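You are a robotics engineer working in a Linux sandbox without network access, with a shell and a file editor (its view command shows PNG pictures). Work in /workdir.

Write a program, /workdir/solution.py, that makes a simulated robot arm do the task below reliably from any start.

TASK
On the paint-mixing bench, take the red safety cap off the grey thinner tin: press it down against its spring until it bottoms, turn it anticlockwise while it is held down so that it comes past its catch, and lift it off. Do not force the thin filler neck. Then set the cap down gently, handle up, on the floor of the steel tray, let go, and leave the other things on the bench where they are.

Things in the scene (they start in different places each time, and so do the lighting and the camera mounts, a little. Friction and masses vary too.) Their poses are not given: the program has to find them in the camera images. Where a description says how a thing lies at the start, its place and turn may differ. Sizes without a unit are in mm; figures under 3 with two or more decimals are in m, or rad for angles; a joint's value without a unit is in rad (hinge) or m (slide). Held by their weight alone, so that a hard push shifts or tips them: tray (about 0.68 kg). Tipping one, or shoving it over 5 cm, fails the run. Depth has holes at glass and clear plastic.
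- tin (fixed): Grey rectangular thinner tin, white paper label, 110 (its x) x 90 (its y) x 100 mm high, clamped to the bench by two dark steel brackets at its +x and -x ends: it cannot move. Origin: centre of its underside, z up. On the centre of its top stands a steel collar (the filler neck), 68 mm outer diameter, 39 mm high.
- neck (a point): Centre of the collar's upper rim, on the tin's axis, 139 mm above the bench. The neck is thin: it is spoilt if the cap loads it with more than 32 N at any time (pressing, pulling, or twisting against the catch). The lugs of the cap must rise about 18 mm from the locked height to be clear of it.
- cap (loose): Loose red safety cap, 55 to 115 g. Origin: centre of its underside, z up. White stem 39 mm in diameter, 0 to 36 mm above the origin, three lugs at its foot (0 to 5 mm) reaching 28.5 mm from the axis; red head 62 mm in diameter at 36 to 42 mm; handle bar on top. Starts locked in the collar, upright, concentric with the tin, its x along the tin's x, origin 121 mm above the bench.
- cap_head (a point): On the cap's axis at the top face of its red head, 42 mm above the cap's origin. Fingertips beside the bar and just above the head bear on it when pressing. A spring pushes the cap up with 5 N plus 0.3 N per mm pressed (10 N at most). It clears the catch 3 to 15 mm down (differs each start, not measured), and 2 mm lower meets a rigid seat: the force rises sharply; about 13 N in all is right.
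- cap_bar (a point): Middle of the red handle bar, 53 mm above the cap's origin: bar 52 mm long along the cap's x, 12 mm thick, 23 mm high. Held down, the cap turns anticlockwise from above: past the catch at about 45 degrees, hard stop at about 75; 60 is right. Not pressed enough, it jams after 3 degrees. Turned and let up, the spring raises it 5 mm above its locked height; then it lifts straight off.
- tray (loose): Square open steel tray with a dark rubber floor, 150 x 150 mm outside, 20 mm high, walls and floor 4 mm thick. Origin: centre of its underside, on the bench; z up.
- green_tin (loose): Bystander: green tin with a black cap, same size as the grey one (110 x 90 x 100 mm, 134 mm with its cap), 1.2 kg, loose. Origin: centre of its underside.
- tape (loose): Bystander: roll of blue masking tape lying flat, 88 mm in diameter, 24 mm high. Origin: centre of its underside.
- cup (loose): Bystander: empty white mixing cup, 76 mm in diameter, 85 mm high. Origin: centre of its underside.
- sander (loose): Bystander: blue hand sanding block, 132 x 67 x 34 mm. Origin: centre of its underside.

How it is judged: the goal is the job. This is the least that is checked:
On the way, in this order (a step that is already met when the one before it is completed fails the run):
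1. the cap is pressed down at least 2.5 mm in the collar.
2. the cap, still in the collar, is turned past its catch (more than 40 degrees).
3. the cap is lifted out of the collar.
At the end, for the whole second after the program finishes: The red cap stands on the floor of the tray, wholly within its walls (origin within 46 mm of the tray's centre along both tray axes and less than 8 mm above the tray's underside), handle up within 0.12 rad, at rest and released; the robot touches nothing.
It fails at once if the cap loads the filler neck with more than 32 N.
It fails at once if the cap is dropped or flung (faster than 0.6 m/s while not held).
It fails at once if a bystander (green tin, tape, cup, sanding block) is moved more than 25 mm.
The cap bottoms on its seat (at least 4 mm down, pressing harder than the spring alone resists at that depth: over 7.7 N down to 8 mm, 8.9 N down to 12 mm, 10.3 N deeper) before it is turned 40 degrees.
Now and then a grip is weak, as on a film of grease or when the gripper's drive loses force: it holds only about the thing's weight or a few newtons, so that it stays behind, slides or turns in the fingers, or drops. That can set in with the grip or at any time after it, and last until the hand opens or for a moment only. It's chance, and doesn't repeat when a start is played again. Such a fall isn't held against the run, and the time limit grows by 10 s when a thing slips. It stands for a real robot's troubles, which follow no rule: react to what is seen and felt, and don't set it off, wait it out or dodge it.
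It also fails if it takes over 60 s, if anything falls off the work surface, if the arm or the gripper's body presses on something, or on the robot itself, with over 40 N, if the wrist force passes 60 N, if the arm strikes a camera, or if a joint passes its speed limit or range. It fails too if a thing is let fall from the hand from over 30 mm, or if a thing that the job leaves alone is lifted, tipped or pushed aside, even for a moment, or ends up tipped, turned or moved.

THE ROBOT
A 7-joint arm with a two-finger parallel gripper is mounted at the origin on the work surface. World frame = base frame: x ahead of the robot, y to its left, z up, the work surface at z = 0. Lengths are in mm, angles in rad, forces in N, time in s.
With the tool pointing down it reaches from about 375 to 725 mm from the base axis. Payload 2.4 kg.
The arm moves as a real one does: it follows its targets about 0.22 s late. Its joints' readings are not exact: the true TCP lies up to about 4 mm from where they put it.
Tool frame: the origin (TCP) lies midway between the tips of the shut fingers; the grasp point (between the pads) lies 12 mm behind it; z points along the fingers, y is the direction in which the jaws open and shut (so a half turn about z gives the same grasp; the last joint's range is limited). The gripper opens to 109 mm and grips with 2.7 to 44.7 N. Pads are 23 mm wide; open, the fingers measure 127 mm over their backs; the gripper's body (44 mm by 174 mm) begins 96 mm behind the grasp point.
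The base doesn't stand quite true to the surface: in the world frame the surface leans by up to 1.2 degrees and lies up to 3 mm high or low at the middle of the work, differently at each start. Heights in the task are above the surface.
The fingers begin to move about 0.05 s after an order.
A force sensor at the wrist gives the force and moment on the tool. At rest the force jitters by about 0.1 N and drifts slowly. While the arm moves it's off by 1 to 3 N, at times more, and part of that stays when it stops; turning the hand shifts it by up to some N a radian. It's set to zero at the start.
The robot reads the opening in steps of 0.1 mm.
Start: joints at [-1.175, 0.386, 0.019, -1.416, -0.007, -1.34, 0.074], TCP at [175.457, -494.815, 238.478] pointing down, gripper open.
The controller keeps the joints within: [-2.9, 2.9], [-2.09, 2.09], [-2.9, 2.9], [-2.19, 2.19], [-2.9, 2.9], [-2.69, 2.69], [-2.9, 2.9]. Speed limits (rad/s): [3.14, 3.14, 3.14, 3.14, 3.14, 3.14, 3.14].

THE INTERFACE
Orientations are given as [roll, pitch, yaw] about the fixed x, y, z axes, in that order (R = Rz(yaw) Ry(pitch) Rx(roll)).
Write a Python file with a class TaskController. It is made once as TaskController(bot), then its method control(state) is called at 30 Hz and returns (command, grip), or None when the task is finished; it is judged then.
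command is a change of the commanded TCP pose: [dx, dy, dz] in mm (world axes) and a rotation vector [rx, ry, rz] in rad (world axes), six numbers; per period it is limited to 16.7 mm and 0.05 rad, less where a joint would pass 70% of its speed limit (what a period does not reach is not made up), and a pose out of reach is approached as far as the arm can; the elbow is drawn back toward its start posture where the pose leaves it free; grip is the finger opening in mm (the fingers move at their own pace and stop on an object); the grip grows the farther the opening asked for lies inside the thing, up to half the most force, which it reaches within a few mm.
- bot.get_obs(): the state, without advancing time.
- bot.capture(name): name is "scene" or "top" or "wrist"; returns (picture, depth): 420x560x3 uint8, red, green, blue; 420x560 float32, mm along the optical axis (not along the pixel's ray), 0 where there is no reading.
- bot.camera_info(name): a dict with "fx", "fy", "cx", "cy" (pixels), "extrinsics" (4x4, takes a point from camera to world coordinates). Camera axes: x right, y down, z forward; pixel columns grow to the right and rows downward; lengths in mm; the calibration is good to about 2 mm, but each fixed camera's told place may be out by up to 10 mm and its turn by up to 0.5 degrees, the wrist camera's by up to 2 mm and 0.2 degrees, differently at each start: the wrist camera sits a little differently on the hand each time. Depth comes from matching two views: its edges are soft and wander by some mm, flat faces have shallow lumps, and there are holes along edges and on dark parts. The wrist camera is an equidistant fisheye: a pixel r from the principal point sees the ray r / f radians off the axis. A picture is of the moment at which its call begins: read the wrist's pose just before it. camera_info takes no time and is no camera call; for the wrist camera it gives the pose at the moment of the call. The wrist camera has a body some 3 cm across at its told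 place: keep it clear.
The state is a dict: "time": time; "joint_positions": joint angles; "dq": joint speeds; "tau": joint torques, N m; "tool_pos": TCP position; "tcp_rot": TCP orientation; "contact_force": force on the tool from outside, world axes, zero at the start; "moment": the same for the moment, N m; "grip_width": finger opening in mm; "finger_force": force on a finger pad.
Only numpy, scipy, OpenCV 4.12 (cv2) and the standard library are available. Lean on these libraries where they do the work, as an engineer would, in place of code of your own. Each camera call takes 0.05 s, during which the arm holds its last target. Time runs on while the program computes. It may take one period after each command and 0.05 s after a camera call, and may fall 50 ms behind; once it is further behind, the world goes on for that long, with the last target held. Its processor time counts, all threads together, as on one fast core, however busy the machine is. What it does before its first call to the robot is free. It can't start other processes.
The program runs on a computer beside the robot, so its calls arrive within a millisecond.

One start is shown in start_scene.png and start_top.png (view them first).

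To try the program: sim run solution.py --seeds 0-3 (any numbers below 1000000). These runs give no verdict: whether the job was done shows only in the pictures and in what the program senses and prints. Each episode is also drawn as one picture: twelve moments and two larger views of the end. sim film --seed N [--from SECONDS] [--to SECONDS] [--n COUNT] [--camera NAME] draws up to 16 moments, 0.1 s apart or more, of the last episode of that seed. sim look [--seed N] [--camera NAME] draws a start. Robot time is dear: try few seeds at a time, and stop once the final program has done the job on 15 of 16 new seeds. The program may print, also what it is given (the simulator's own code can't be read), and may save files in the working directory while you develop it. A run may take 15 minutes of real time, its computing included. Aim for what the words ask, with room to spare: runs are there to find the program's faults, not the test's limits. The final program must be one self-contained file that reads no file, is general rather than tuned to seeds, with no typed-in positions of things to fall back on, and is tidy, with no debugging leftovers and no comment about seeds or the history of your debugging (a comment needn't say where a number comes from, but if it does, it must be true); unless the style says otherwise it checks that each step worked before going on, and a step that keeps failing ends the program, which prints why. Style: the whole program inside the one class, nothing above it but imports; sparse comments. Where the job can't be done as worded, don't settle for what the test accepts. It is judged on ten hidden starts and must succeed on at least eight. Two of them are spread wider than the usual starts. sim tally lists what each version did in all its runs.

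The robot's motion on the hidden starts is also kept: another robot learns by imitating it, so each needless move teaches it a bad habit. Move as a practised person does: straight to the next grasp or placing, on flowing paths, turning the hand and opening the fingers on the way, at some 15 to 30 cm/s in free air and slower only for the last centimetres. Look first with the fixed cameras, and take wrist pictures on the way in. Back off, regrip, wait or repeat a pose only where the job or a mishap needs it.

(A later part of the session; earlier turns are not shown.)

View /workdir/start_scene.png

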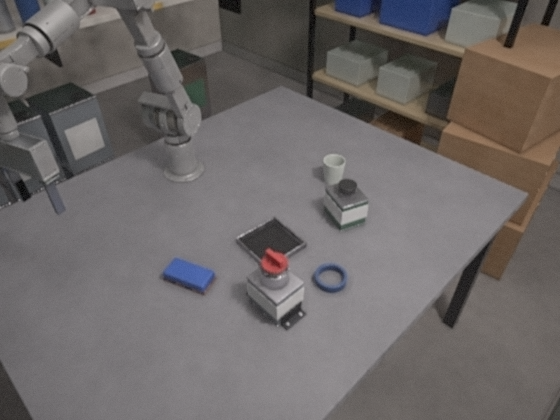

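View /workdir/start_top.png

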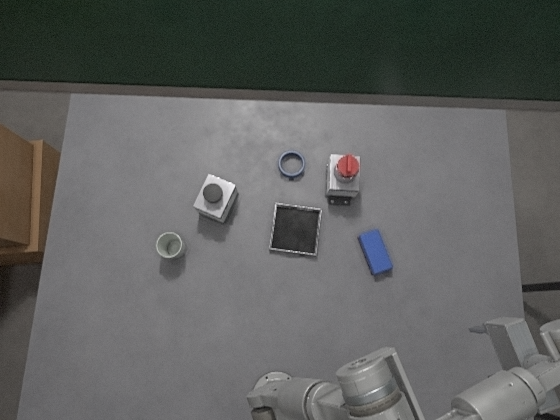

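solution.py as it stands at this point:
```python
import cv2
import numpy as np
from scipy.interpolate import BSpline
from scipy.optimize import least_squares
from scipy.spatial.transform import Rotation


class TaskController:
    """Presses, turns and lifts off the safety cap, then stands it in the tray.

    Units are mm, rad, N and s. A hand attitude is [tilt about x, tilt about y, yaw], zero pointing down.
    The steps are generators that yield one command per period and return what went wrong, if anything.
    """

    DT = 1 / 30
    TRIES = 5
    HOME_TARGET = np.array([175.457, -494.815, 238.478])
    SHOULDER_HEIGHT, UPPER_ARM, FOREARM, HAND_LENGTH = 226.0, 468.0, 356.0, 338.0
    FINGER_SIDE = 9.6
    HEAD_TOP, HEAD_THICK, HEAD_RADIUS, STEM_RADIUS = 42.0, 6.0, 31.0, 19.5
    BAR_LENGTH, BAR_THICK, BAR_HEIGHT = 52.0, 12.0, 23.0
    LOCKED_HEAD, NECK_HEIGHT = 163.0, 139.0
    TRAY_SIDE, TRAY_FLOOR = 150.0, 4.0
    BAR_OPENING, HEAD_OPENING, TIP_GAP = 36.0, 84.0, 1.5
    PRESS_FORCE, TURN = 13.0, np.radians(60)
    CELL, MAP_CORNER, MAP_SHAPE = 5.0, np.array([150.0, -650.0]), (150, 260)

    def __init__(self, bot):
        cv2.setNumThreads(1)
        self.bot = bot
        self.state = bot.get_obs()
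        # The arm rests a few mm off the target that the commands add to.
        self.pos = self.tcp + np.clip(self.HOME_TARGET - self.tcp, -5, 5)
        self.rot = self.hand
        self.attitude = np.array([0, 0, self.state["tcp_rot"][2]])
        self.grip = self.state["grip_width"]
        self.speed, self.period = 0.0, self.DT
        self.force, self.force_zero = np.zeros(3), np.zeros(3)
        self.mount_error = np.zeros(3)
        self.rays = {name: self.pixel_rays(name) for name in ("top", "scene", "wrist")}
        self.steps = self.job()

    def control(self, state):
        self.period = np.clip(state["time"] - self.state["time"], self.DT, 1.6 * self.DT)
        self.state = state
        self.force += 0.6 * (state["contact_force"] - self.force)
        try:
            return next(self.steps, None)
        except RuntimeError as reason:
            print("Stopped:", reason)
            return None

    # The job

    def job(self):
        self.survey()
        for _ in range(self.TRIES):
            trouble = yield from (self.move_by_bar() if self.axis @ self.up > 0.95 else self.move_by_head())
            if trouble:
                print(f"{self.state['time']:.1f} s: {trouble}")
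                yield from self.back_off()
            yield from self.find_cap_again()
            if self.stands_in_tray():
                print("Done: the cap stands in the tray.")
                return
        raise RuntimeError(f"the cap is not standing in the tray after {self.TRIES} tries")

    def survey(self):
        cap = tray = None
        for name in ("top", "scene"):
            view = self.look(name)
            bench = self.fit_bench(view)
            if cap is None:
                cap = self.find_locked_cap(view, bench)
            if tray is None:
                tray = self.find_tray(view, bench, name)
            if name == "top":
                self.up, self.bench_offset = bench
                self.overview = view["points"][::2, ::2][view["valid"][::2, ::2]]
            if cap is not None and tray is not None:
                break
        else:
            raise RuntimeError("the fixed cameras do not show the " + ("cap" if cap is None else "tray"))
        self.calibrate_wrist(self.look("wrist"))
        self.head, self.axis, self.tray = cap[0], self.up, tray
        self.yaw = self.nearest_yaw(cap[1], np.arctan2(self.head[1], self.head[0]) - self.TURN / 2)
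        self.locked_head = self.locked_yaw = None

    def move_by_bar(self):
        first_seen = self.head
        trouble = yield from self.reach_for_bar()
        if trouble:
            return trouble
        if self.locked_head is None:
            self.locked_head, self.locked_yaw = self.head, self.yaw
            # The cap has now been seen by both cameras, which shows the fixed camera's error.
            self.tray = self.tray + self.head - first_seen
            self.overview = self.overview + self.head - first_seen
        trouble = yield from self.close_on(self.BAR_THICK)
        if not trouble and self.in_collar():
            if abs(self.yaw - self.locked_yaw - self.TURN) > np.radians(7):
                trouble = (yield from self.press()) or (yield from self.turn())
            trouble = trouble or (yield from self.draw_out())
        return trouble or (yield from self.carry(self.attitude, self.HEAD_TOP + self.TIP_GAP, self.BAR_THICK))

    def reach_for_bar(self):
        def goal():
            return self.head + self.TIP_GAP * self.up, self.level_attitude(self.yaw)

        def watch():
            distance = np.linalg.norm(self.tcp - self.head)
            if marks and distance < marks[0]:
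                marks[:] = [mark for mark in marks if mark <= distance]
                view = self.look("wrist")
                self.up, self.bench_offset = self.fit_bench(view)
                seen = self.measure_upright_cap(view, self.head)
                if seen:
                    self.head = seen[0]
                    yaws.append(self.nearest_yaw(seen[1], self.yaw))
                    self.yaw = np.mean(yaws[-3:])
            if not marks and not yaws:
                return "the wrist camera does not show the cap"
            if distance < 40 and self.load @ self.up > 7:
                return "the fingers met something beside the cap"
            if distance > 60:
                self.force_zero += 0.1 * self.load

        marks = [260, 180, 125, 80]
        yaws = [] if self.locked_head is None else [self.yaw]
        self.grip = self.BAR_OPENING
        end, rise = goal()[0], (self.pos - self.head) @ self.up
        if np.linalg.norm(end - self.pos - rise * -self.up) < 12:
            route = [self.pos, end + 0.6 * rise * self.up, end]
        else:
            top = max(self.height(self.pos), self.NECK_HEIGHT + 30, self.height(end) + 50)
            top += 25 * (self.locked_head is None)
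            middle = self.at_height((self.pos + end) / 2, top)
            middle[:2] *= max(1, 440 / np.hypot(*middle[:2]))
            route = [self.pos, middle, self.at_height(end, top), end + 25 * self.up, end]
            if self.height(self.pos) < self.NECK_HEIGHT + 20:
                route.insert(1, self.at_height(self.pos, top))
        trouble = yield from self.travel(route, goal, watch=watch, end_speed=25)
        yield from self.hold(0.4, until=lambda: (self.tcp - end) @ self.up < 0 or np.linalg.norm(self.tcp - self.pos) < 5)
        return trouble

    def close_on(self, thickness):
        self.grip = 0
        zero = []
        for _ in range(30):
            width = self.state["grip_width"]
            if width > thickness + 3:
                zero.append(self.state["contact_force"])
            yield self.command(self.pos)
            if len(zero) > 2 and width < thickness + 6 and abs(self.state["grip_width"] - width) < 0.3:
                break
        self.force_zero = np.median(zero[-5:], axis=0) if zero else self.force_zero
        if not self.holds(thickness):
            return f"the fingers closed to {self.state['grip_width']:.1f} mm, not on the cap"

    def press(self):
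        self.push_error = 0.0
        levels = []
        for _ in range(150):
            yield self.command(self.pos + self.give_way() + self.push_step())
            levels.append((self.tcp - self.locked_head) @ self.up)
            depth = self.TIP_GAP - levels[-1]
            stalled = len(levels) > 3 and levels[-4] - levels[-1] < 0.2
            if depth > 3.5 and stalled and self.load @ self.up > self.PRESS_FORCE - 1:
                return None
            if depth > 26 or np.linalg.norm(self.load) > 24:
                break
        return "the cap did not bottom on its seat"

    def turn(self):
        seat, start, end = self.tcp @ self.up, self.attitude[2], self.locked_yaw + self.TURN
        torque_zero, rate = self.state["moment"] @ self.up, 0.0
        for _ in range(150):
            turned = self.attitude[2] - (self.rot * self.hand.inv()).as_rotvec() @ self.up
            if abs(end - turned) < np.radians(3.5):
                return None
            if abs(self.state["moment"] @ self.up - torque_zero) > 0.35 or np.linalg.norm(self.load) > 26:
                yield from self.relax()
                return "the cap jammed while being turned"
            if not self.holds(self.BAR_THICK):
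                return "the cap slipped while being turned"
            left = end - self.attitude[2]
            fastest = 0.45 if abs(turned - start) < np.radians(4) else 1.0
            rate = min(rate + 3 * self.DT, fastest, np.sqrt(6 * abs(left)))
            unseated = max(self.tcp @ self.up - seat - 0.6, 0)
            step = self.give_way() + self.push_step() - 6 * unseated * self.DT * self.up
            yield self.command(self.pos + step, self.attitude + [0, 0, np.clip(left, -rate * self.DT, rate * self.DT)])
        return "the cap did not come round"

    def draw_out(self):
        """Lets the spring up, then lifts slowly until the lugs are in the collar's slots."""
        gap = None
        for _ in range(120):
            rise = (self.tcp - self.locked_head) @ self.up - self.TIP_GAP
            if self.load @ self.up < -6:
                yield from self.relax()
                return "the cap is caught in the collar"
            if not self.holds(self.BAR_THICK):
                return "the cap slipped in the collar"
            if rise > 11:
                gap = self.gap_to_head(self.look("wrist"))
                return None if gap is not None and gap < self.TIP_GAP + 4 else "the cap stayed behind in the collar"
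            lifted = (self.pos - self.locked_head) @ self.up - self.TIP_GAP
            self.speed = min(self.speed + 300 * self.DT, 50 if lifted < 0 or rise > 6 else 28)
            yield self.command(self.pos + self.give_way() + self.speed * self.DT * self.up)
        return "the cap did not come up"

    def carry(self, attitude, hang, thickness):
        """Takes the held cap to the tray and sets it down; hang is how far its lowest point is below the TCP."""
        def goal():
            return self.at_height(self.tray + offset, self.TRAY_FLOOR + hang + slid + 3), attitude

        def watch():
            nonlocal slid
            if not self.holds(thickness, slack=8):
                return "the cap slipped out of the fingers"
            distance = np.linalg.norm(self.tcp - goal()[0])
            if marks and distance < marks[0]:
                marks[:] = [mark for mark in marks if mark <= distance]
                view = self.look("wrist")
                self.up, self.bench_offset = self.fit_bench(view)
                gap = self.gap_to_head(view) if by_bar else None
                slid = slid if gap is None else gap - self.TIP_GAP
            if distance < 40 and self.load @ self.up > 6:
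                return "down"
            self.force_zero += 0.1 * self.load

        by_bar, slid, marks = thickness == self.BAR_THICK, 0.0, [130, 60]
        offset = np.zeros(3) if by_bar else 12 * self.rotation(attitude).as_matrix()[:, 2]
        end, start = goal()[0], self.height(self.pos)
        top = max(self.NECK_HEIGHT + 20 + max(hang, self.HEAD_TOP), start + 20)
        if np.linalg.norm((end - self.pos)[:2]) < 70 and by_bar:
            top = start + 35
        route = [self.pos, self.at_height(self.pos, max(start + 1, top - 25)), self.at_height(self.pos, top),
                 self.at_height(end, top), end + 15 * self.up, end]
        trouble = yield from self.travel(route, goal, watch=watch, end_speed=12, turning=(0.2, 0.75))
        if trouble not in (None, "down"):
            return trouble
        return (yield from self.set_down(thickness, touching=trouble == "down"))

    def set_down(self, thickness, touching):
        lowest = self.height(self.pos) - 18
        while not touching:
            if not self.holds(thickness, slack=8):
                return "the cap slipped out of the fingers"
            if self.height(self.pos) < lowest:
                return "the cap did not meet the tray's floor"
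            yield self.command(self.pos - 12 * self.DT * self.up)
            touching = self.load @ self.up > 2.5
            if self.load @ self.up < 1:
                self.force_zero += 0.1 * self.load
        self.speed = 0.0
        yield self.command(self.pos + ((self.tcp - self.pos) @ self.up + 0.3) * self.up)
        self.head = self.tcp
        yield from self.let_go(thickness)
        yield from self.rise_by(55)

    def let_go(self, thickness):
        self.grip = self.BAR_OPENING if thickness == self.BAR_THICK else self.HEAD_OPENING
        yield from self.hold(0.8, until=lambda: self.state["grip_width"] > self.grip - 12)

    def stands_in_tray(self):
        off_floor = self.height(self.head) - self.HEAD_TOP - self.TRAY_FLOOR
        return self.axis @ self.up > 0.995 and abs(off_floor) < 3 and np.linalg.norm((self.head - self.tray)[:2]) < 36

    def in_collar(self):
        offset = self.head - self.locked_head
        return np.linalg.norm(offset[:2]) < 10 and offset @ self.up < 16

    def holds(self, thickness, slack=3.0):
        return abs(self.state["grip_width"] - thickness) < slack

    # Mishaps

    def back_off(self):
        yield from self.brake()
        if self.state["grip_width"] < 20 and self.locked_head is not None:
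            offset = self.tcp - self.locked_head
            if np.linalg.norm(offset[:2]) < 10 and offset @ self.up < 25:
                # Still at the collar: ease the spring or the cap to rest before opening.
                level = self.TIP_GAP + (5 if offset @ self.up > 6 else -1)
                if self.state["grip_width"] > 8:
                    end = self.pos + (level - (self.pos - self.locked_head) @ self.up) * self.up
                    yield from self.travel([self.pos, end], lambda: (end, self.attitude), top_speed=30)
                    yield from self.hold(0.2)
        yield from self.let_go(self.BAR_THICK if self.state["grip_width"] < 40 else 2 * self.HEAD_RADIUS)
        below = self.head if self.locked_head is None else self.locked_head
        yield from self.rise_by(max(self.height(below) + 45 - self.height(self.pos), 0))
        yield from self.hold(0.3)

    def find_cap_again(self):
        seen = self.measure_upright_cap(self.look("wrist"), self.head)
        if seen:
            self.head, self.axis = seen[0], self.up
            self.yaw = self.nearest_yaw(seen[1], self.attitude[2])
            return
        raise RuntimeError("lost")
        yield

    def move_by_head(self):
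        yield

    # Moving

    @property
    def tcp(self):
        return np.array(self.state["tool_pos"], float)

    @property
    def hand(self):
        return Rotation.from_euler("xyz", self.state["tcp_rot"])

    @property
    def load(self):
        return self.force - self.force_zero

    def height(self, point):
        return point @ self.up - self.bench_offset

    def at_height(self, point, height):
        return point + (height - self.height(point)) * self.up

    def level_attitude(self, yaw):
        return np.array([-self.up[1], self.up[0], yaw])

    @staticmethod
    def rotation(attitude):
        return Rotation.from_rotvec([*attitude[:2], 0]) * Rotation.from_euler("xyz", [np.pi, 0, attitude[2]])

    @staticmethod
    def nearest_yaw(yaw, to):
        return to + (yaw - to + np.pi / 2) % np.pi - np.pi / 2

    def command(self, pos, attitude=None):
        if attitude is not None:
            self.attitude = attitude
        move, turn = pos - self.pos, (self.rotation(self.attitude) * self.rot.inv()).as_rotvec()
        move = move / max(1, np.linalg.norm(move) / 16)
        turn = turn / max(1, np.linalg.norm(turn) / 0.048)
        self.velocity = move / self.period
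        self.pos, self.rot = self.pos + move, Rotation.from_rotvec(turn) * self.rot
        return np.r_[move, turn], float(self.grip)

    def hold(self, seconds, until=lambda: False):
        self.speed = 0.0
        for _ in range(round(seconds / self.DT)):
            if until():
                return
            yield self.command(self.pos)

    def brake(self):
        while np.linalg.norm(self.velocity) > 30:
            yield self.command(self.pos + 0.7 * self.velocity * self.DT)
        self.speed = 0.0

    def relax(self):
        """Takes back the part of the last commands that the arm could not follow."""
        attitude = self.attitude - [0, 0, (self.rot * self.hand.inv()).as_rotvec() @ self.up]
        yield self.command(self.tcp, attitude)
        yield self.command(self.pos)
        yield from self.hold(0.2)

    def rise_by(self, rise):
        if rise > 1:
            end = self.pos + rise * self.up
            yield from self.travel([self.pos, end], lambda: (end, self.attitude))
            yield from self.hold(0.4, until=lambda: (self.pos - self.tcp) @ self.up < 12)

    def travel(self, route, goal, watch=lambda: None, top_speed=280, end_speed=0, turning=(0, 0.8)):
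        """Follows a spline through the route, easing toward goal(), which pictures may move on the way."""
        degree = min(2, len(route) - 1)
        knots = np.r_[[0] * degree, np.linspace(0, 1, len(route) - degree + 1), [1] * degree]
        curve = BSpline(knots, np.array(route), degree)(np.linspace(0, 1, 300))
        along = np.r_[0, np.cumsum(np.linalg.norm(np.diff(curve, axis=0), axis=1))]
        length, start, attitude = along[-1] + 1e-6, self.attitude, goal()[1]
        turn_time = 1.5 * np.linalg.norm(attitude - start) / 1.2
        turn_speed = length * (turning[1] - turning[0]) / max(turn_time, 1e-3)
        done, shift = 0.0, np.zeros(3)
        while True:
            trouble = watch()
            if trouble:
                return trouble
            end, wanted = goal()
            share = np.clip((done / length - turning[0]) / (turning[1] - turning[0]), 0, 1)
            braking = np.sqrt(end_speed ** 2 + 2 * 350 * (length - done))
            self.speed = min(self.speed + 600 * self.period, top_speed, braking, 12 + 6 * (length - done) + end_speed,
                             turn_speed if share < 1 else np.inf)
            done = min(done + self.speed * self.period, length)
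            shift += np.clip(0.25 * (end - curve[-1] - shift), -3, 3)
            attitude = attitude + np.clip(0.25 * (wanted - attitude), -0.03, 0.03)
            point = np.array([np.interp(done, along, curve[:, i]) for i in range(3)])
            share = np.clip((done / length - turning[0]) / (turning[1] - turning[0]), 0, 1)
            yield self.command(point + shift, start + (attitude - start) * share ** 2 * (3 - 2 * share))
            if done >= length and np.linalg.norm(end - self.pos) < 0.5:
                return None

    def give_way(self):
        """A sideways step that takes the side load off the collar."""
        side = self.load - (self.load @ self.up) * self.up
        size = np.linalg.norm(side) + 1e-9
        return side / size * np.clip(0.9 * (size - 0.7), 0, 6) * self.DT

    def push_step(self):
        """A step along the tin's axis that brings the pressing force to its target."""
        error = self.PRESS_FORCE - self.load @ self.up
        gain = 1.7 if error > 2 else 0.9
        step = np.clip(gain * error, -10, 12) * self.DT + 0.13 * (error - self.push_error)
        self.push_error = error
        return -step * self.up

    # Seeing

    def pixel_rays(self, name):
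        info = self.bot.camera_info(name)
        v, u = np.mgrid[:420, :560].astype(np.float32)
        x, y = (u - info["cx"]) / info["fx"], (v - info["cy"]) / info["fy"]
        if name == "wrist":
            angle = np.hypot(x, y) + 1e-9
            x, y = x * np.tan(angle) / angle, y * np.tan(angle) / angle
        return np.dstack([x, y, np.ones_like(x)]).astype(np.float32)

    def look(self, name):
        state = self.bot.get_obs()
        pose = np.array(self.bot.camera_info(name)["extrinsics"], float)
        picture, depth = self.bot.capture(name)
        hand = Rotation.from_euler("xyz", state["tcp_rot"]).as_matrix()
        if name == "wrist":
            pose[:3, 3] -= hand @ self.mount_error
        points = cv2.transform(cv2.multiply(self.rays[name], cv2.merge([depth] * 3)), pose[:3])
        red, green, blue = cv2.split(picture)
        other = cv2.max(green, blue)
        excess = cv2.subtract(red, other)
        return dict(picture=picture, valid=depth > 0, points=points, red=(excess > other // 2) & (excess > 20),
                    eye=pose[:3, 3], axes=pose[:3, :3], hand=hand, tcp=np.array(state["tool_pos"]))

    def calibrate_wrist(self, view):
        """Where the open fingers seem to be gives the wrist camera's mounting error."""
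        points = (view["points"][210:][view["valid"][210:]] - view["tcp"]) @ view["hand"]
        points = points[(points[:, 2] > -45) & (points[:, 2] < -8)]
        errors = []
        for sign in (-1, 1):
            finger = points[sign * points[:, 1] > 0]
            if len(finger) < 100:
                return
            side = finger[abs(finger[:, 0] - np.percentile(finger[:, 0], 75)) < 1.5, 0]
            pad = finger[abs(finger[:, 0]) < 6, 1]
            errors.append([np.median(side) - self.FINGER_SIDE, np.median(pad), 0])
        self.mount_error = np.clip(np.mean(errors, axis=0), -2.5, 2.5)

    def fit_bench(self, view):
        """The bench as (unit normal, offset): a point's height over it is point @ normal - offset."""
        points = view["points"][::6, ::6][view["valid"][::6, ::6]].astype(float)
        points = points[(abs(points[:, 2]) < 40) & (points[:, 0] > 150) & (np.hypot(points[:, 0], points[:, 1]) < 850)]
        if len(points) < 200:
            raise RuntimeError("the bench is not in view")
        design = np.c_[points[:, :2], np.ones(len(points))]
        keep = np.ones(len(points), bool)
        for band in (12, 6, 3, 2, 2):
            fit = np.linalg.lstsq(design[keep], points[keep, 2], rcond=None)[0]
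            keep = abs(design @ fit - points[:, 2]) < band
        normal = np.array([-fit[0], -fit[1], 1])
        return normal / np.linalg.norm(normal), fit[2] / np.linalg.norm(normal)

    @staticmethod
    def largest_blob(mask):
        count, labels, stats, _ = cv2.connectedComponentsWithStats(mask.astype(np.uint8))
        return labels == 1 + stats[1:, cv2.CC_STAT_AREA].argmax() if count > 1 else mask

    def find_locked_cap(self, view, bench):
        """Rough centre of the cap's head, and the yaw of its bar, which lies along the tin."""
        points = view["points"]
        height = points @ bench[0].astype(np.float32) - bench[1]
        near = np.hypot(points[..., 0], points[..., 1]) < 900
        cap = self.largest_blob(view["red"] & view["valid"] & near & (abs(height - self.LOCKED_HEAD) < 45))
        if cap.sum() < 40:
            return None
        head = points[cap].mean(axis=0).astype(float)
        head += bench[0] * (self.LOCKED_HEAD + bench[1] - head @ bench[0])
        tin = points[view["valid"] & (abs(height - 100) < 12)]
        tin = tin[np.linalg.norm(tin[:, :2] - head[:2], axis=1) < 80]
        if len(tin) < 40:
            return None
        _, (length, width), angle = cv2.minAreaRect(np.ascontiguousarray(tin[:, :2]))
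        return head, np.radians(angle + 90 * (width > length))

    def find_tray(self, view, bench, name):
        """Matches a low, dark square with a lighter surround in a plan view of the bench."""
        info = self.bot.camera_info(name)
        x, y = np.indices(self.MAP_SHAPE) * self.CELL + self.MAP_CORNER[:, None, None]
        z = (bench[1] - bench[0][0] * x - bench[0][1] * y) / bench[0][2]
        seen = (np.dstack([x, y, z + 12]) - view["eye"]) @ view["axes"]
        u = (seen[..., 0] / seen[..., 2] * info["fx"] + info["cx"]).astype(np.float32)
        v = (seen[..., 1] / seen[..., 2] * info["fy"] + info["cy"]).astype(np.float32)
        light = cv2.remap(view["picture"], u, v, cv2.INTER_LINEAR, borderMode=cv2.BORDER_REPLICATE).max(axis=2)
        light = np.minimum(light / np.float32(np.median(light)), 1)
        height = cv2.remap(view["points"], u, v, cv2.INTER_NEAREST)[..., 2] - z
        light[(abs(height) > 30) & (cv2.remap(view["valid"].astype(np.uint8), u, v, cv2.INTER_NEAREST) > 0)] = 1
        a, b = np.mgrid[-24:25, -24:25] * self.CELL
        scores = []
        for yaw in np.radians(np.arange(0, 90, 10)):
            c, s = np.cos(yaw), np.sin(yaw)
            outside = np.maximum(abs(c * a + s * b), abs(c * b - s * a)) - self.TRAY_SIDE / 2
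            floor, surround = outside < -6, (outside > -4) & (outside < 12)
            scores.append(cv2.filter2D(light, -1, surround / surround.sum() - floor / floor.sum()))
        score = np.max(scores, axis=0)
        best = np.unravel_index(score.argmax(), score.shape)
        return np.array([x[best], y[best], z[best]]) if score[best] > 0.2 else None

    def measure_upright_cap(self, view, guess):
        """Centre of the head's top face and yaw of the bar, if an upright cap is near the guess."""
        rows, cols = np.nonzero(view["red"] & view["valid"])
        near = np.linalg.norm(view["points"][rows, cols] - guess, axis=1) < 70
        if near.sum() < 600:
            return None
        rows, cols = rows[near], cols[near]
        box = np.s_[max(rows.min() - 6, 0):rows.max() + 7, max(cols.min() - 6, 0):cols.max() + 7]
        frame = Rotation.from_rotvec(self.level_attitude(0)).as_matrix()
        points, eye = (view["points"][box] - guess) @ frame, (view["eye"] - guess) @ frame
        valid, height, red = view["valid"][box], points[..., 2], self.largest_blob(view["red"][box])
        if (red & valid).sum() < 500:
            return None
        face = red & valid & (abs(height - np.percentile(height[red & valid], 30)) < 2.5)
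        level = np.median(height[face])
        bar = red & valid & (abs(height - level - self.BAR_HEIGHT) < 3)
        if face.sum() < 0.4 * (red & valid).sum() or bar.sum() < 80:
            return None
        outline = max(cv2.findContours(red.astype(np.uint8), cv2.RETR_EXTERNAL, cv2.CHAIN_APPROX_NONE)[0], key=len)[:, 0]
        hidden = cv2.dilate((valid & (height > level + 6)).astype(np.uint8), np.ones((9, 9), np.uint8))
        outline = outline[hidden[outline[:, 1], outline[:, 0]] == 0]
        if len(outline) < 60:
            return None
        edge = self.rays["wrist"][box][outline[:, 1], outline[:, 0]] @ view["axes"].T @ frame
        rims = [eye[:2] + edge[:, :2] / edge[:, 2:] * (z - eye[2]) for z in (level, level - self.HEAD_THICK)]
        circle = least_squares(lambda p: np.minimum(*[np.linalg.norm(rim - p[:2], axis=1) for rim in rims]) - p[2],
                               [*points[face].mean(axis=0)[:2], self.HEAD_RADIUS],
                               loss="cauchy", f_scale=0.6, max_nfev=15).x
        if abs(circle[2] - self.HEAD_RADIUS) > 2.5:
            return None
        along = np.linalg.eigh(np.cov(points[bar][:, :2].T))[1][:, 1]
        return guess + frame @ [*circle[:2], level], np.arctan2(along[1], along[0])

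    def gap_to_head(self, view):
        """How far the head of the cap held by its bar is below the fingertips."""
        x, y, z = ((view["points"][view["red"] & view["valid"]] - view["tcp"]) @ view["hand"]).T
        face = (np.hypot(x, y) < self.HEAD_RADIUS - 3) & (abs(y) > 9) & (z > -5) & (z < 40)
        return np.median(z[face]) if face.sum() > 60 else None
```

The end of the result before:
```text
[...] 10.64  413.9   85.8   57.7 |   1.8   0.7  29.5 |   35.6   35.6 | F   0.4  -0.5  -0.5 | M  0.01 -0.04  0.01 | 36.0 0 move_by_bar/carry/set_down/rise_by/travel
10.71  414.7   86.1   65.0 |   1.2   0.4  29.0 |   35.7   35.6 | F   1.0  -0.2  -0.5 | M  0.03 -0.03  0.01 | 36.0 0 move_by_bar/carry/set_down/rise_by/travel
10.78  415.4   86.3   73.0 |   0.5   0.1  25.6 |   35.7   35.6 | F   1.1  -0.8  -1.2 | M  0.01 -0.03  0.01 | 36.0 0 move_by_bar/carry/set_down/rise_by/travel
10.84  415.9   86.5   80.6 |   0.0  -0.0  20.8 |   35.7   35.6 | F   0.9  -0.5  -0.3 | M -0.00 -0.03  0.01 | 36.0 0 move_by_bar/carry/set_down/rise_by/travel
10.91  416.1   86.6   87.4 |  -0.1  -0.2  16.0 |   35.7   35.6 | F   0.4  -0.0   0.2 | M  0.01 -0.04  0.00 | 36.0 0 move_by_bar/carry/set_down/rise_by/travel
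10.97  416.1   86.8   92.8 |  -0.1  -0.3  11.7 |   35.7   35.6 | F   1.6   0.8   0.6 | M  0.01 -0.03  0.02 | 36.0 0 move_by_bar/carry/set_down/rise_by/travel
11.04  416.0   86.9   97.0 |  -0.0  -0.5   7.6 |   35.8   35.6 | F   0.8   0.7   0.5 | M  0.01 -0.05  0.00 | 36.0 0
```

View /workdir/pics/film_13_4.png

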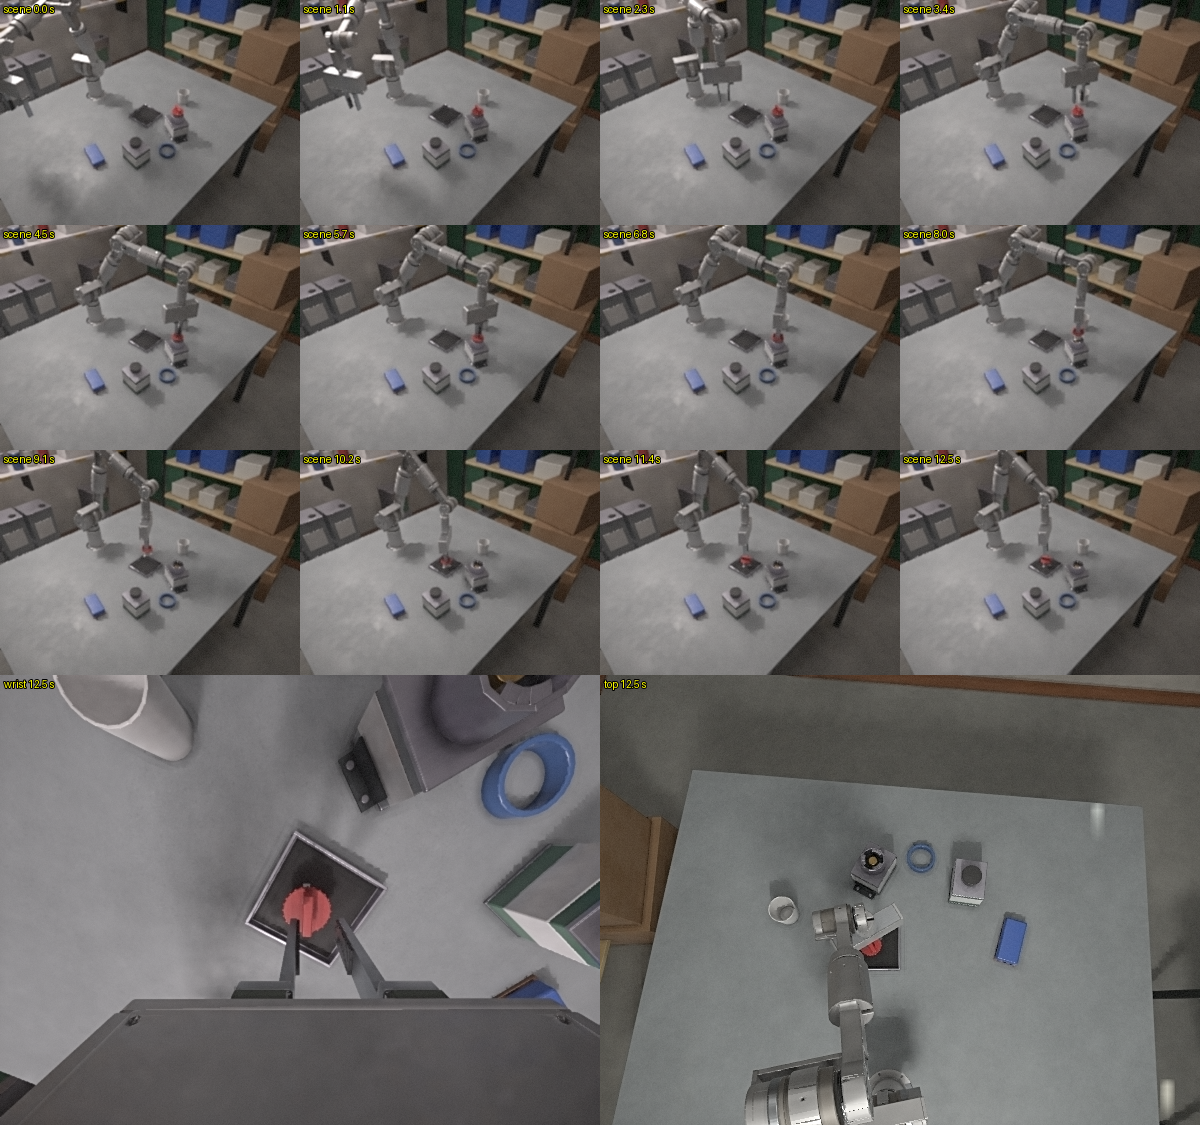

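```bash
cd /workdir; python3 - <<'E'
s=open('solution.py').read()
a=s.index('    # The job'); b=s.index('    # Moving')
s=s[:a]+'''    # The job

    def job(self):
        self.survey()
        for _ in range(self.TRIES):
            trouble = yield from (self.move_by_bar() if self.axis @ self.up > 0.95 else self.move_by_head())
            if trouble:
                print(f"{self.state['time']:.1f} s: {trouble}")
                yield from self.brake()
                yield from self.ease_to_rest()
                yield from self.let_go()
            yield from self.find_cap_again()
            if not trouble and self.stands_in_tray():
                print("Done: the cap stands in the tray.")
                return
            if self.stands_in_tray():
                yield from self.rise_by(self.height(self.head) + 55 - self.height(self.pos))
                print("Done: the cap slipped, but it stands in the tray.")
                return
        raise RuntimeError(f"the cap is not standing in the tray after {self.TRIES} tries")

    def survey(self):
        cap = tray = None
        for name in ("top", "scene"):
            view = self.look(name)
            bench = self.fit_bench(view)
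            if cap is None:
                cap = self.find_locked_cap(view, bench)
            if tray is None:
                tray = self.find_tray(view, bench, name)
            if name == "top":
                self.up, self.bench_offset = bench
                self.overview = view["points"][view["valid"]]
            if cap is not None and tray is not None:
                break
        else:
            raise RuntimeError("the fixed cameras do not show the " + ("cap" if cap is None else "tray"))
        self.calibrate_wrist(self.look("wrist"))
        self.head = self.surveyed_head = cap[0]
        self.axis, self.tray = self.up, tray
        self.yaw = self.nearest_yaw(cap[1], np.arctan2(self.head[1], self.head[0]) - self.TURN / 2)

    def move_by_bar(self):
        self.grip, self.thickness, self.gap = self.BAR_OPENING, self.BAR_THICK, self.TIP_GAP
        trouble = yield from self.reach_for_bar()
        if trouble:
            return trouble
        if self.locked_head is None:
            self.locked_head, self.locked_yaw = self.head, self.yaw
            # Both cameras have now seen the cap, which shows the fixed camera's error.
            error = self.surveyed_head - self.head
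            self.tray, self.overview = self.tray - error, self.overview - error
        trouble = yield from self.close_fingers()
        if not trouble and self.over_collar(self.head) < 2.5:
            trouble = (yield from self.press()) or (yield from self.turn())
        if not trouble and self.over_collar(self.head) < 16:
            trouble = yield from self.draw_out()
        return trouble or (yield from self.carry(self.attitude, lambda: (self.HEAD_TOP + self.gap) * self.up))

    def reach_for_bar(self):
        def goal():
            return self.head + self.TIP_GAP * self.up, self.attitude_for(self.yaw)

        def watch():
            if self.passed_mark(marks, self.head):
                view = self.look("wrist")
                self.up, self.bench_offset = self.fit_bench(view)
                seen = self.measure_upright_cap(view, self.head)
                if seen:
                    yaws.append(self.nearest_yaw(seen[1], self.yaw))
                    self.head, self.yaw = seen[0], np.mean(yaws[-3:])
            if not marks and not yaws:
                return "the wrist camera does not show the cap"

        marks = [mark for mark in (260, 180, 125, 80) if mark < np.linalg.norm(self.tcp - self.head)]
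        yaws = [self.yaw] if self.head is not self.surveyed_head else []
        return (yield from self.reach(goal, watch))

    def reach(self, goal, watch=lambda: None):
        """Brings the open hand down on the goal from above."""
        def guard():
            if np.linalg.norm(self.tcp - end) > 60:
                self.force_zero += 0.1 * self.load
            elif self.load @ self.up > 8:
                return "the fingers met something beside the cap"
            return watch()

        end = goal()[0]
        above = (self.pos - end) @ self.up
        self.force_zero = self.force.copy()
        if np.linalg.norm(end + above * self.up - self.pos) < 12 and above > -10:
            route = [self.pos, end + 0.6 * above * self.up, end]
        else:
            top = max(self.height(self.pos) + 20, self.NECK_HEIGHT + 45, self.height(end) + 95)
            middle = self.at_height((self.pos + end) / 2, top)
            middle[:2] *= max(1, 440 / np.hypot(*middle[:2]))
            route = [self.pos, middle, self.at_height(end, top), end + 25 * self.up, end]
            if self.height(self.pos) < self.LOCKED_HEAD + 45:
                route.insert(1, self.at_height(self.pos, top))
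        trouble = yield from self.travel(route, goal, guard, end_speed=25, turning=(0.05, 0.75))
        if trouble:
            yield from self.brake()
            yield from self.relax()
            yield from self.rise_by(20)
        yield from self.hold(0.4, until=lambda: np.linalg.norm(self.tcp - self.pos) < 5)
        return trouble

    def close_fingers(self):
        self.grip, unloaded = 0, [self.force.copy()]
        for count in range(30):
            width = self.state["grip_width"]
            if width > self.thickness + 3:
                unloaded.append(self.state["contact_force"])
            yield self.command(self.pos)
            if count > 3 and abs(self.state["grip_width"] - width) < 0.3:
                break
        self.force_zero = np.median(unloaded[-5:], axis=0)
        if not self.holds(slack=4):
            return f"the fingers closed to {self.state['grip_width']:.1f} mm, not on the cap"

    def press(self):
        self.push_error, depths = 0.0, []
        for _ in range(150):
            yield self.command(self.pos + self.give_way() + self.push_step())
            depths.append(-self.cap_rise())
            stalled = len(depths) > 3 and depths[-1] - depths[-4] < 0.2
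            if depths[-1] > 3.5 and stalled and self.load @ self.up > self.PRESS_FORCE - 1:
                return None
            if depths[-1] > 26 or np.linalg.norm(self.load) > 24:
                break
        return "the cap did not bottom on its seat"

    def turn(self):
        seat, start, end = self.cap_rise(), self.attitude[2], self.locked_yaw + self.TURN
        torque_zero, rate = self.state["moment"] @ self.up, 0.0
        for _ in range(150):
            if abs(self.state["moment"] @ self.up - torque_zero) > 0.35 or np.linalg.norm(self.load) > 26:
                yield from self.relax()
                return "the cap jammed while being turned"
            if not self.holds():
                return "the cap slipped while being turned"
            if abs(end - self.hand_yaw()) < np.radians(3.5):
                return None
            left = end - self.attitude[2]
            fastest = 0.45 if abs(self.hand_yaw() - start) < np.radians(4) else 1.0
            rate = min(rate + 3 * self.DT, fastest, np.sqrt(6 * abs(left)))
            unseated = max(self.cap_rise() - seat - 0.6, 0)
            step = self.give_way() + self.push_step() - 6 * unseated * self.DT * self.up
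            yield self.command(self.pos + step, self.attitude + [0, 0, np.clip(left, -rate * self.DT, rate * self.DT)])
        return "the cap did not come round"

    def draw_out(self):
        """Lets the spring up, then lifts slowly until the lugs are well into the collar's slots."""
        weak = 0
        for _ in range(120):
            if self.load @ self.up < -6:
                yield from self.relax()
                return "the cap is caught in the collar"
            weak = weak + 1 if self.state["finger_force"] < 8 else 0
            if weak > 3 or not self.holds():
                return "the grip gave way in the collar"
            if self.cap_rise() > 11:
                self.gap = self.gap_to_head(self.look("wrist"), self.BAR_HEIGHT)
                return "the cap stayed behind in the collar" if self.gap > self.TIP_GAP + 3 else None
            at_catch = self.over_collar(self.pos) > 0 and self.cap_rise() < 6
            self.speed = min(self.speed + 300 * self.DT, 28 if at_catch else 50)
            yield self.command(self.pos + self.give_way() + self.speed * self.DT * self.up)
        return "the cap did not come up"

    def carry(self, attitude, stance):
        """Takes the held cap to the tray; stance() is the TCP's offset from the floor when the cap touches it."""
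        def goal():
            return self.at_height(self.tray, self.TRAY_FLOOR + 3) + stance(), attitude

        def watch():
            if not self.holds(slack=8):
                return "the cap slipped out of the fingers"
            if self.passed_mark(marks, goal()[0]):
                view = self.look("wrist")
                self.up, self.bench_offset = self.fit_bench(view)
                if self.thickness == self.BAR_THICK:
                    self.gap = self.gap_to_head(view, self.gap)
            if np.linalg.norm(self.tcp - goal()[0]) < 40 and self.load @ self.up > 6:
                return "touching"
            self.force_zero += 0.1 * self.load

        marks, end, start = [130, 60], goal()[0], self.height(self.pos)
        top = max(self.NECK_HEIGHT + self.HEAD_TOP + 30, start + 20)
        if np.linalg.norm((end - self.pos)[:2]) < 110 and start < 90 and self.thickness == self.BAR_THICK:
            top = start + 50
        route = [self.pos, self.at_height(self.pos, top - 20), self.at_height(self.pos, top),
                 self.at_height(end, top), end + 15 * self.up, end]
        outcome = yield from self.travel(route, goal, watch, end_speed=10, turning=(0.2, 0.75))
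        if outcome not in (None, "touching"):
            return outcome
        return (yield from self.set_down(touching=outcome == "touching"))

    def set_down(self, touching):
        lowest = self.height(self.pos) - 18
        while not touching:
            if not self.holds(slack=8):
                return "the cap slipped out of the fingers"
            if self.height(self.pos) < lowest:
                return "the cap did not meet the tray's floor"
            yield self.command(self.pos - 10 * self.DT * self.up)
            touching = self.load @ self.up > 2.5
            if self.load @ self.up < 1:
                self.force_zero += 0.1 * self.load
        yield self.command(self.at_height(self.pos, self.height(self.tcp) + 0.3))
        self.head = self.tcp
        yield from self.let_go()
        yield from self.rise_by(55)

    def let_go(self):
        self.grip = self.BAR_OPENING if self.thickness == self.BAR_THICK else self.HEAD_OPENING
        yield from self.hold(0.8, until=lambda: self.state["grip_width"] > self.grip - 12)

    def stands_in_tray(self):
        off_floor = self.height(self.head) - self.HEAD_TOP - self.TRAY_FLOOR
        return self.axis @ self.up > 0.995 and abs(off_floor) < 3 and np.linalg.norm((self.head - self.tray)[:2]) < 38

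    def over_collar(self, point):
        """Height above the locked cap's head, infinite for a point that is off the tin's axis."""
        if self.locked_head is None or np.linalg.norm((point - self.locked_head)[:2]) > 12:
            return np.inf
        return (point - self.locked_head) @ self.up

    def cap_rise(self):
        return self.over_collar(self.tcp) - self.gap

    def holds(self, slack=3):
        return abs(self.state["grip_width"] - self.thickness) < slack

    def passed_mark(self, marks, point):
        count, distance = len(marks), np.linalg.norm(self.tcp - point)
        marks[:] = [mark for mark in marks if mark < distance]
        return len(marks) < count

    # Mishaps

    def ease_to_rest(self):
        """Lets a cap held in the collar up with its spring, or down onto it, so that it can be let go."""
        if self.grip > 0 or self.cap_rise() > 25 or not self.holds(slack=10):
            return
        pressed = self.load @ self.up > 2.5
        for _ in range(75):
            if (self.load @ self.up > 2.5) != pressed or (self.cap_rise() > 4 if pressed else self.cap_rise() < 7):
                break
            yield self.command(self.pos + (14 if pressed else -20) * self.DT * self.up)
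        yield from self.relax()

    def find_cap_again(self):
        for tries in range(3):
            view = self.look("wrist")
            seen = self.measure_upright_cap(view, self.head)
            if seen and (self.over_collar(seen[0]) < 8 or self.height(seen[0]) < self.HEAD_TOP + 7):
                self.head, self.axis, self.yaw = seen[0], self.up, self.nearest_yaw(seen[1], self.attitude[2])
                return
            view, place = yield from self.watch_settle(view)
            seen = self.fit_fallen_cap(view, place) if view else None
            if seen:
                self.head, self.axis = seen[0], seen[1][:, 2]
                yaw = np.arctan2(seen[1][1, 0], seen[1][0, 0])
                self.yaw = self.nearest_yaw(yaw, np.arctan2(self.head[1], self.head[0]))
                self.heights = self.map_heights(view)
                return
            self.head = place
            yield from self.go_to_view(place, (0, 0.9, -0.9)[tries])
        raise RuntimeError("the cap's pose cannot be made out")

    def watch_settle(self, view):
        """A wrist view of the cap at rest and its rough place; only the place if just a fixed camera sees it."""
        place = self.find_red(view, 300)
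        for _ in range(12):
            yield from self.hold(0.2)
            view, last = self.look("wrist"), place
            place = self.find_red(view, 300)
            if place is None or (last is not None and np.linalg.norm(place - last) < 1.5):
                break
        if place is not None:
            return view, place
        for name in ("top", "scene"):
            place = self.find_red(self.look(name), 25)
            if place is not None:
                return None, place
        return None, self.head

    def go_to_view(self, place, swing):
        end = self.at_height(place, max(self.height(place) + 70, self.NECK_HEIGHT + 50))
        end[:2] *= np.clip(np.hypot(*end[:2]), 400, 700) / np.hypot(*end[:2])
        attitude = self.attitude_for(np.arctan2(end[1], end[0]) + swing)
        route = [self.pos, self.at_height(self.pos, max(self.height(end), self.height(self.pos))), end]
        if self.height(self.pos) < self.NECK_HEIGHT:
            route.insert(1, self.at_height(self.pos, self.NECK_HEIGHT))
        yield from self.travel(route, lambda: (end, attitude), turning=(0.3, 1))
        yield from self.hold(0.3)

    def move_by_head(self):
        """Rights a fallen cap: takes it by the rim with the hand tilted one way, sets it down tilted the other."""
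        centre, pick, place, depth, rest = self.plan_righting()
        self.grip, self.thickness = self.HEAD_OPENING, 2 * self.HEAD_RADIUS
        stance = rest * self.up + self.rotation(place).apply([0, 0, depth])
        end = centre + self.rotation(pick).apply([0, 0, depth])
        return ((yield from self.reach(lambda: (end, pick))) or (yield from self.close_fingers())
                or (yield from self.carry(place, lambda: stance)))

    def plan_righting(self):
        centre = self.head - self.HEAD_THICK / 2 * self.axis
        lean, heading = np.arccos(np.clip(self.axis @ self.up, -1, 1)), np.arctan2(self.axis[1], self.axis[0])
        # A cap on its back is first laid on its side.
        swing, rest = (lean, self.HEAD_TOP - self.HEAD_THICK / 2) if lean < 1.95 else (lean - 1.4, self.HEAD_RADIUS)
        spot = self.at_height(self.tray, self.TRAY_FLOOR + rest)
        azimuth, plans = np.arctan2(centre[1], centre[0]), []
        for sign in (1, -1):
            yaw = azimuth + (heading + np.pi * (sign < 0) - azimuth + np.pi) % (2 * np.pi) - np.pi
            for tilt in np.radians(np.arange(-10, 61, 10)):
                pick = self.attitude_for(yaw, sign * tilt)
                depth = next((depth for depth in (12, 6) if self.room_for_hand(centre, pick, depth) > 0), None)
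                if depth is None or abs(tilt - swing) > 1.15:
                    continue
                for turn in np.radians(np.arange(-120, 121, 15)):
                    place = self.attitude_for(np.arctan2(spot[1], spot[0]) + turn, sign * (tilt - swing))
                    if self.room_for_hand(spot, place, depth) > 0:
                        effort = tilt ** 2 + (tilt - swing) ** 2 + 0.3 * (depth < 12)
                        effort += 0.1 * (abs(yaw - self.attitude[2]) + abs(place[2] - yaw))
                        plans.append((effort, pick, place, depth))
        if not plans:
            raise RuntimeError("the fallen cap lies where the hand cannot right it")
        return centre, *min(plans, key=lambda plan: plan[0])[1:], rest

    def room_for_hand(self, centre, attitude, depth):
        """Least height of the open hand over the things on the bench; negative if the arm cannot take the pose."""
        rotation = self.rotation(attitude)
        tcp = centre + rotation.apply([0, 0, depth])
        if not all(self.can_reach(tcp + [0, 0, lift], rotation) for lift in (0, 170)):
            return -1
        points = tcp + rotation.apply(self.hand_outline)
        cells = np.clip(np.rint((points[:, :2] - self.MAP_CORNER) / self.CELL).astype(int), 0, np.array(self.MAP_SHAPE) - 1)
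        return np.min(self.height(points) - self.heights[tuple(cells.T)]) - 2

    def can_reach(self, tcp, rotation):
        wrist = tcp - rotation.apply([0, 0, self.HAND_LENGTH]) - [0, 0, self.SHOULDER_HEIGHT]
        span = np.linalg.norm(wrist)
        if not 420 < span < 790:
            return False
        bend = np.arccos((span ** 2 + self.FOREARM ** 2 - self.UPPER_ARM ** 2) / (2 * span * self.FOREARM))
        forearm = Rotation.from_euler("ZY", [np.arctan2(wrist[1], wrist[0]), np.arccos(wrist[2] / span) + bend])
        roll, pitch, twist = (forearm.inv() * rotation * Rotation.from_euler("z", np.pi)).as_euler("ZYZ")
        return abs(roll) < 1.7 and 0.35 < pitch < 2.0 and abs(twist) < 2.5

    def outline_hand(self):
        """Points on the fingers, the gripper's body, the camera and the wrist, in the tool frame."""
        half = self.HEAD_OPENING / 2
        boxes = [([-12, 12], [-half - 9, -half, half, half + 9], np.linspace(-100, 0, 11)),
                 ([-26, 26], np.linspace(-91, 91, 13), np.linspace(-200, -100, 6)),
                 ([60, 100], [-38, -18, 2], [-195, -175, -155]),
                 ([-55, 55], [-55, 0, 55], [-340, -290, -240])]
        return np.vstack([np.stack(np.meshgrid(*box), axis=-1).reshape(-1, 3) for box in boxes])

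'''+s[b:]
s=s.replace('''        self.mount_error = np.zeros(3)
''','''        self.velocity, self.mount_error = np.zeros(3), np.zeros(3)
        self.locked_head = self.locked_yaw = None
        self.hand_outline = self.outline_hand()
''')
s=s.replace('''    def level_attitude(self, yaw):
        return np.array([-self.up[1], self.up[0], yaw])
''','''    def hand_yaw(self):
        return self.attitude[2] - (self.rot * self.hand.inv()).as_rotvec() @ self.up

    def attitude_for(self, yaw, pitch=0.0):
        """Square to the bench, then pitched about the line of the jaws."""
        return np.array([-self.up[1] - pitch * np.sin(yaw), self.up[0] + pitch * np.cos(yaw), yaw])
''').replace('self.level_attitude(0)','self.attitude_for(0)')
s=s.replace('''        attitude = self.attitude - [0, 0, (self.rot * self.hand.inv()).as_rotvec() @ self.up]
        yield self.command(self.tcp, attitude)
        yield self.command(self.pos)
        yield from self.hold(0.2)
''','''        yield self.command(self.tcp, np.r_[self.attitude[:2], self.hand_yaw()])
        yield from self.hold(0.2)
''')
a=s.index('    def gap_to_head')
s=s[:a]+'''    def gap_to_head(self, view, unseen):
        """How far the head of the cap held by its bar is below the fingertips."""
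        x, y, z = ((view["points"][view["red"] & view["valid"]] - view["tcp"]) @ view["hand"]).T
        face = (np.hypot(x, y) < self.HEAD_RADIUS - 3) & (abs(y) > 9) & (z > -5) & (z < 30)
        return np.median(z[face]) if face.sum() > 60 else unseen

    def red_on_bench(self, view):
        points = view["points"]
        near = (np.hypot(points[..., 0], points[..., 1]) < 1000) & (points[..., 0] > 100)
        mask = view["red"] & near & (points[..., 2] > -20) & (points[..., 2] < 240) & view["valid"]
        solid = cv2.morphologyEx(mask.astype(np.uint8), cv2.MORPH_OPEN, np.ones((3, 3), np.uint8))
        return self.largest_blob(cv2.dilate(solid, np.ones((7, 7), np.uint8)) > 0) & mask

    def find_red(self, view, least):
        cap = self.red_on_bench(view)
        return np.median(view["points"][cap], axis=0).astype(float) if cap.sum() >= least else None

    def cap_distances(self, points, head, axes):
        """Signed distances of points from the cap's red parts and from its stem."""
        def solid(*excess):
            return np.linalg.norm(np.maximum(excess, 0), axis=0) + np.minimum(np.max(excess, axis=0), 0)

        x, y, z = ((points - head) @ axes).T
        radius = np.hypot(x, y)
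        disc = solid(radius - self.HEAD_RADIUS, z, -z - self.HEAD_THICK)
        bar = solid(abs(x) - self.BAR_LENGTH / 2, abs(y) - self.BAR_THICK / 2, z - self.BAR_HEIGHT, -z)
        return np.minimum(disc, bar), solid(radius - self.STEM_RADIUS, z + self.HEAD_THICK, -z - self.HEAD_TOP)

    def fit_fallen_cap(self, view, place):
        """Centre of the head's top face and the cap's axes, however it lies; None if the view is too poor."""
        def misfit(pose):
            to_red, to_stem = self.cap_distances(points, pose[:3], Rotation.from_rotvec(pose[3:]).as_matrix())
            return np.r_[to_red[:len(red)], to_stem[len(red):]]

        def refine(pose, scale, steps):
            return least_squares(misfit, pose, loss="cauchy", f_scale=scale, x_scale=[30] * 3 + [1] * 3, max_nfev=steps)

        mask = self.red_on_bench(view)
        ray = (place - view["eye"]) / np.linalg.norm(place - view["eye"])
        if mask.sum() < 500 or ray @ view["axes"][:, 2] < 0.8 or (self.hand_mask(view) & mask).sum() > 0.1 * mask.sum():
            return None
        red, others = view["points"][mask], view["points"][view["valid"] & ~view["red"]]
        others = others[np.linalg.norm(others - place, axis=1) < 55]
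        stem = others[self.height(others) > max(self.height(place) - 25, 12)]
        red, stem = red[::len(red) // 200 + 1], stem[::len(stem) // 80 + 1]
        points = np.vstack([red, stem]).astype(float)
        starts = [Rotation.from_euler("ZYZ", [heading, lean, roll]).as_rotvec()
                  for lean, count in ((0, 1), (0.7, 4), (1.4, 8), (2.35, 6), (np.pi, 1))
                  for heading in np.arange(count) * 2 * np.pi / count for roll in np.radians([0, 60, 120])]
        rough = [refine(np.r_[self.at_height(place, self.height(place) - 8), start], 5, 6) for start in starts]
        best = min((refine(fit.x, 1.5, 25) for fit in sorted(rough, key=lambda fit: fit.cost)[:8]), key=lambda fit: fit.cost)
        if np.mean(abs(best.fun[:len(red)]) < 2) < 0.8:
            return None
        return best.x[:3], Rotation.from_rotvec(best.x[3:]).as_matrix()

    @staticmethod
    def hand_mask(view):
        local = (view["points"] - view["tcp"]) @ view["hand"]
        hand = view["valid"] & ~view["red"] & (local[..., 2] < 0) & (abs(local[..., 0]) < 40) & (abs(local[..., 1]) < 100)
        return cv2.dilate(hand.astype(np.uint8), np.ones((9, 9), np.uint8)) > 0

    def map_heights(self, view):
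        """Plan of how high the things on the bench stand, without the cap: the wrist view over the first overview."""
        def plan(points):
            heights = np.full(self.MAP_SHAPE, -np.inf, np.float32)
            cells = np.rint((points[:, :2] - self.MAP_CORNER) / self.CELL).astype(int)
            keep = np.all((cells >= 0) & (cells < self.MAP_SHAPE), axis=1) & (self.height(points) < self.LOCKED_HEAD + 30)
            np.maximum.at(heights, tuple(cells[keep].T), np.minimum(self.height(points[keep]), self.NECK_HEIGHT))
            return heights

        offset = view["points"] - self.head
        along = offset @ self.axis
        cap = (np.sum(offset ** 2, axis=2) - along ** 2 < (self.HEAD_RADIUS + 2) ** 2) & (along < self.BAR_HEIGHT + 2)
        cap &= (along > -self.HEAD_TOP - 2) & (self.height(view["points"]) > 8)
        hidden = (cv2.dilate(cap.astype(np.uint8), np.ones((7, 7), np.uint8)) > 0) | self.hand_mask(view)
        close = plan(view["points"][view["valid"] & ~hidden])
        heights = np.maximum(np.where(np.isfinite(close), close, plan(self.overview)), 0)
        return cv2.dilate(heights, np.ones((3, 3), np.uint8))
'''
open('solution.py','w').write(s)
E
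cat > inj.py <<'E'


_Log = TaskController
class TaskController(_Log):
    """dev only: loosens the fingers to stand in for a weak grip"""
    def control(self, s):
        if not hasattr(self,'t_inj'): self.t_inj=None; self.over=False
        w=self.where()
        if self.t_inj is None and TRIGGER(self,s,w): self.t_inj=s['time']; print('inject at %.2f'%s['time'], s['tool_pos'])
        active=self.t_inj is not None and not self.over
        if active and (self.grip>0 or ENDS(self,s)): self.over=True; active=False
        if active and HIDE:
            s=dict(s); s['grip_width']=12.0; s['finger_force']=22.0
        r=super().control(s)
        return (r[0],LOOSE) if r is not None and active else r
E
cat > i_drop.py <<'E'
import random
D=random.SystemRandom().choice([15,35,60,100]); print('D',D)
TRIGGER=lambda c,s,w: 'carry' in w and np.linalg.norm((s['tool_pos']-c.locked_head)[:2])>D
ENDS=lambda c,s: s['time']>c.t_inj+0.25
HIDE=True; LOOSE=16.0
E
cat > i_stay.py <<'E'
TRIGGER=lambda c,s,w: 'draw_out' in w and c.cap_rise()>4
ENDS=lambda c,s: c.over_collar(s['tool_pos'])>30
HIDE=True; LOOSE=13.0
E
cat > run.sh <<'E'
s=$1; shift; cat solution.py devtail.py $@ > dev.py; sim run dev.py --seeds $s
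E
sh run.sh 5 inj.py i_stay.py;  sh run.sh 6-8 inj.py i_drop.py
```

```text
seed 5: ran (13.68 s, 0.15 s of it while the program computed)
  peaks (forces smoothed over 0.04 s; joint_speed as a share of its limit): {'wrist_N': 17.27, 'joint_speed': 0.3}
  printed:
    inject at 6.45 [ 549.57770014 -105.11097894  163.1378205 ]
    6.7 s: the cap stayed behind in the collar
    Done: the cap stands in the tray.
    log r17919630 t=12.33
seed 5 drawn, picture: /workdir/pics/film_14_5.png
1 run
seed 6: ran (18.4 s, 1.75 s of it while the program computed)
  peaks (forces smoothed over 0.04 s; joint_speed as a share of its limit): {'wrist_N': 17.57, 'joint_speed': 0.34}
  printed:
    D 100
    inject at 9.32 [537.2241494  229.44563217 213.31635949]
    9.8 s: the cap slipped out of the fingers
    Stopped: the fallen cap lies where the hand cannot right it
    log r18011534 t=15.55
seed 7: ran (18.57 s, 0.38 s of it while the program computed)
  peaks (forces smoothed over 0.04 s; joint_speed as a share of its limit): {'wrist_N': 18.33, 'joint_speed': 0.38}
  printed:
    D 35
    inject at 7.70 [ 534.02511404 -135.25812521  205.13888638]
    8.2 s: the cap slipped out of the fingers
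    Done: the cap stands in the tray.
    log r18020484 t=17.23
seed 8: ran (23.71 s, 0.82 s of it while the program computed)
  peaks (forces smoothed over 0.04 s; joint_speed as a share of its limit): {'wrist_N': 18.51, 'joint_speed': 0.51}
  printed:
    D 35
    inject at 9.00 [591.47254543 230.69348097 204.76637181]
    9.5 s: the cap slipped out of the fingers
    Done: the cap stands in the tray.
    log r18064176 t=21.91
seed 6 drawn, picture: /workdir/pics/film_17_6.png
seed 7 drawn, picture: /workdir/pics/film_17_7.png
seed 8 drawn, picture: /workdir/pics/film_17_8.png
3 run
```

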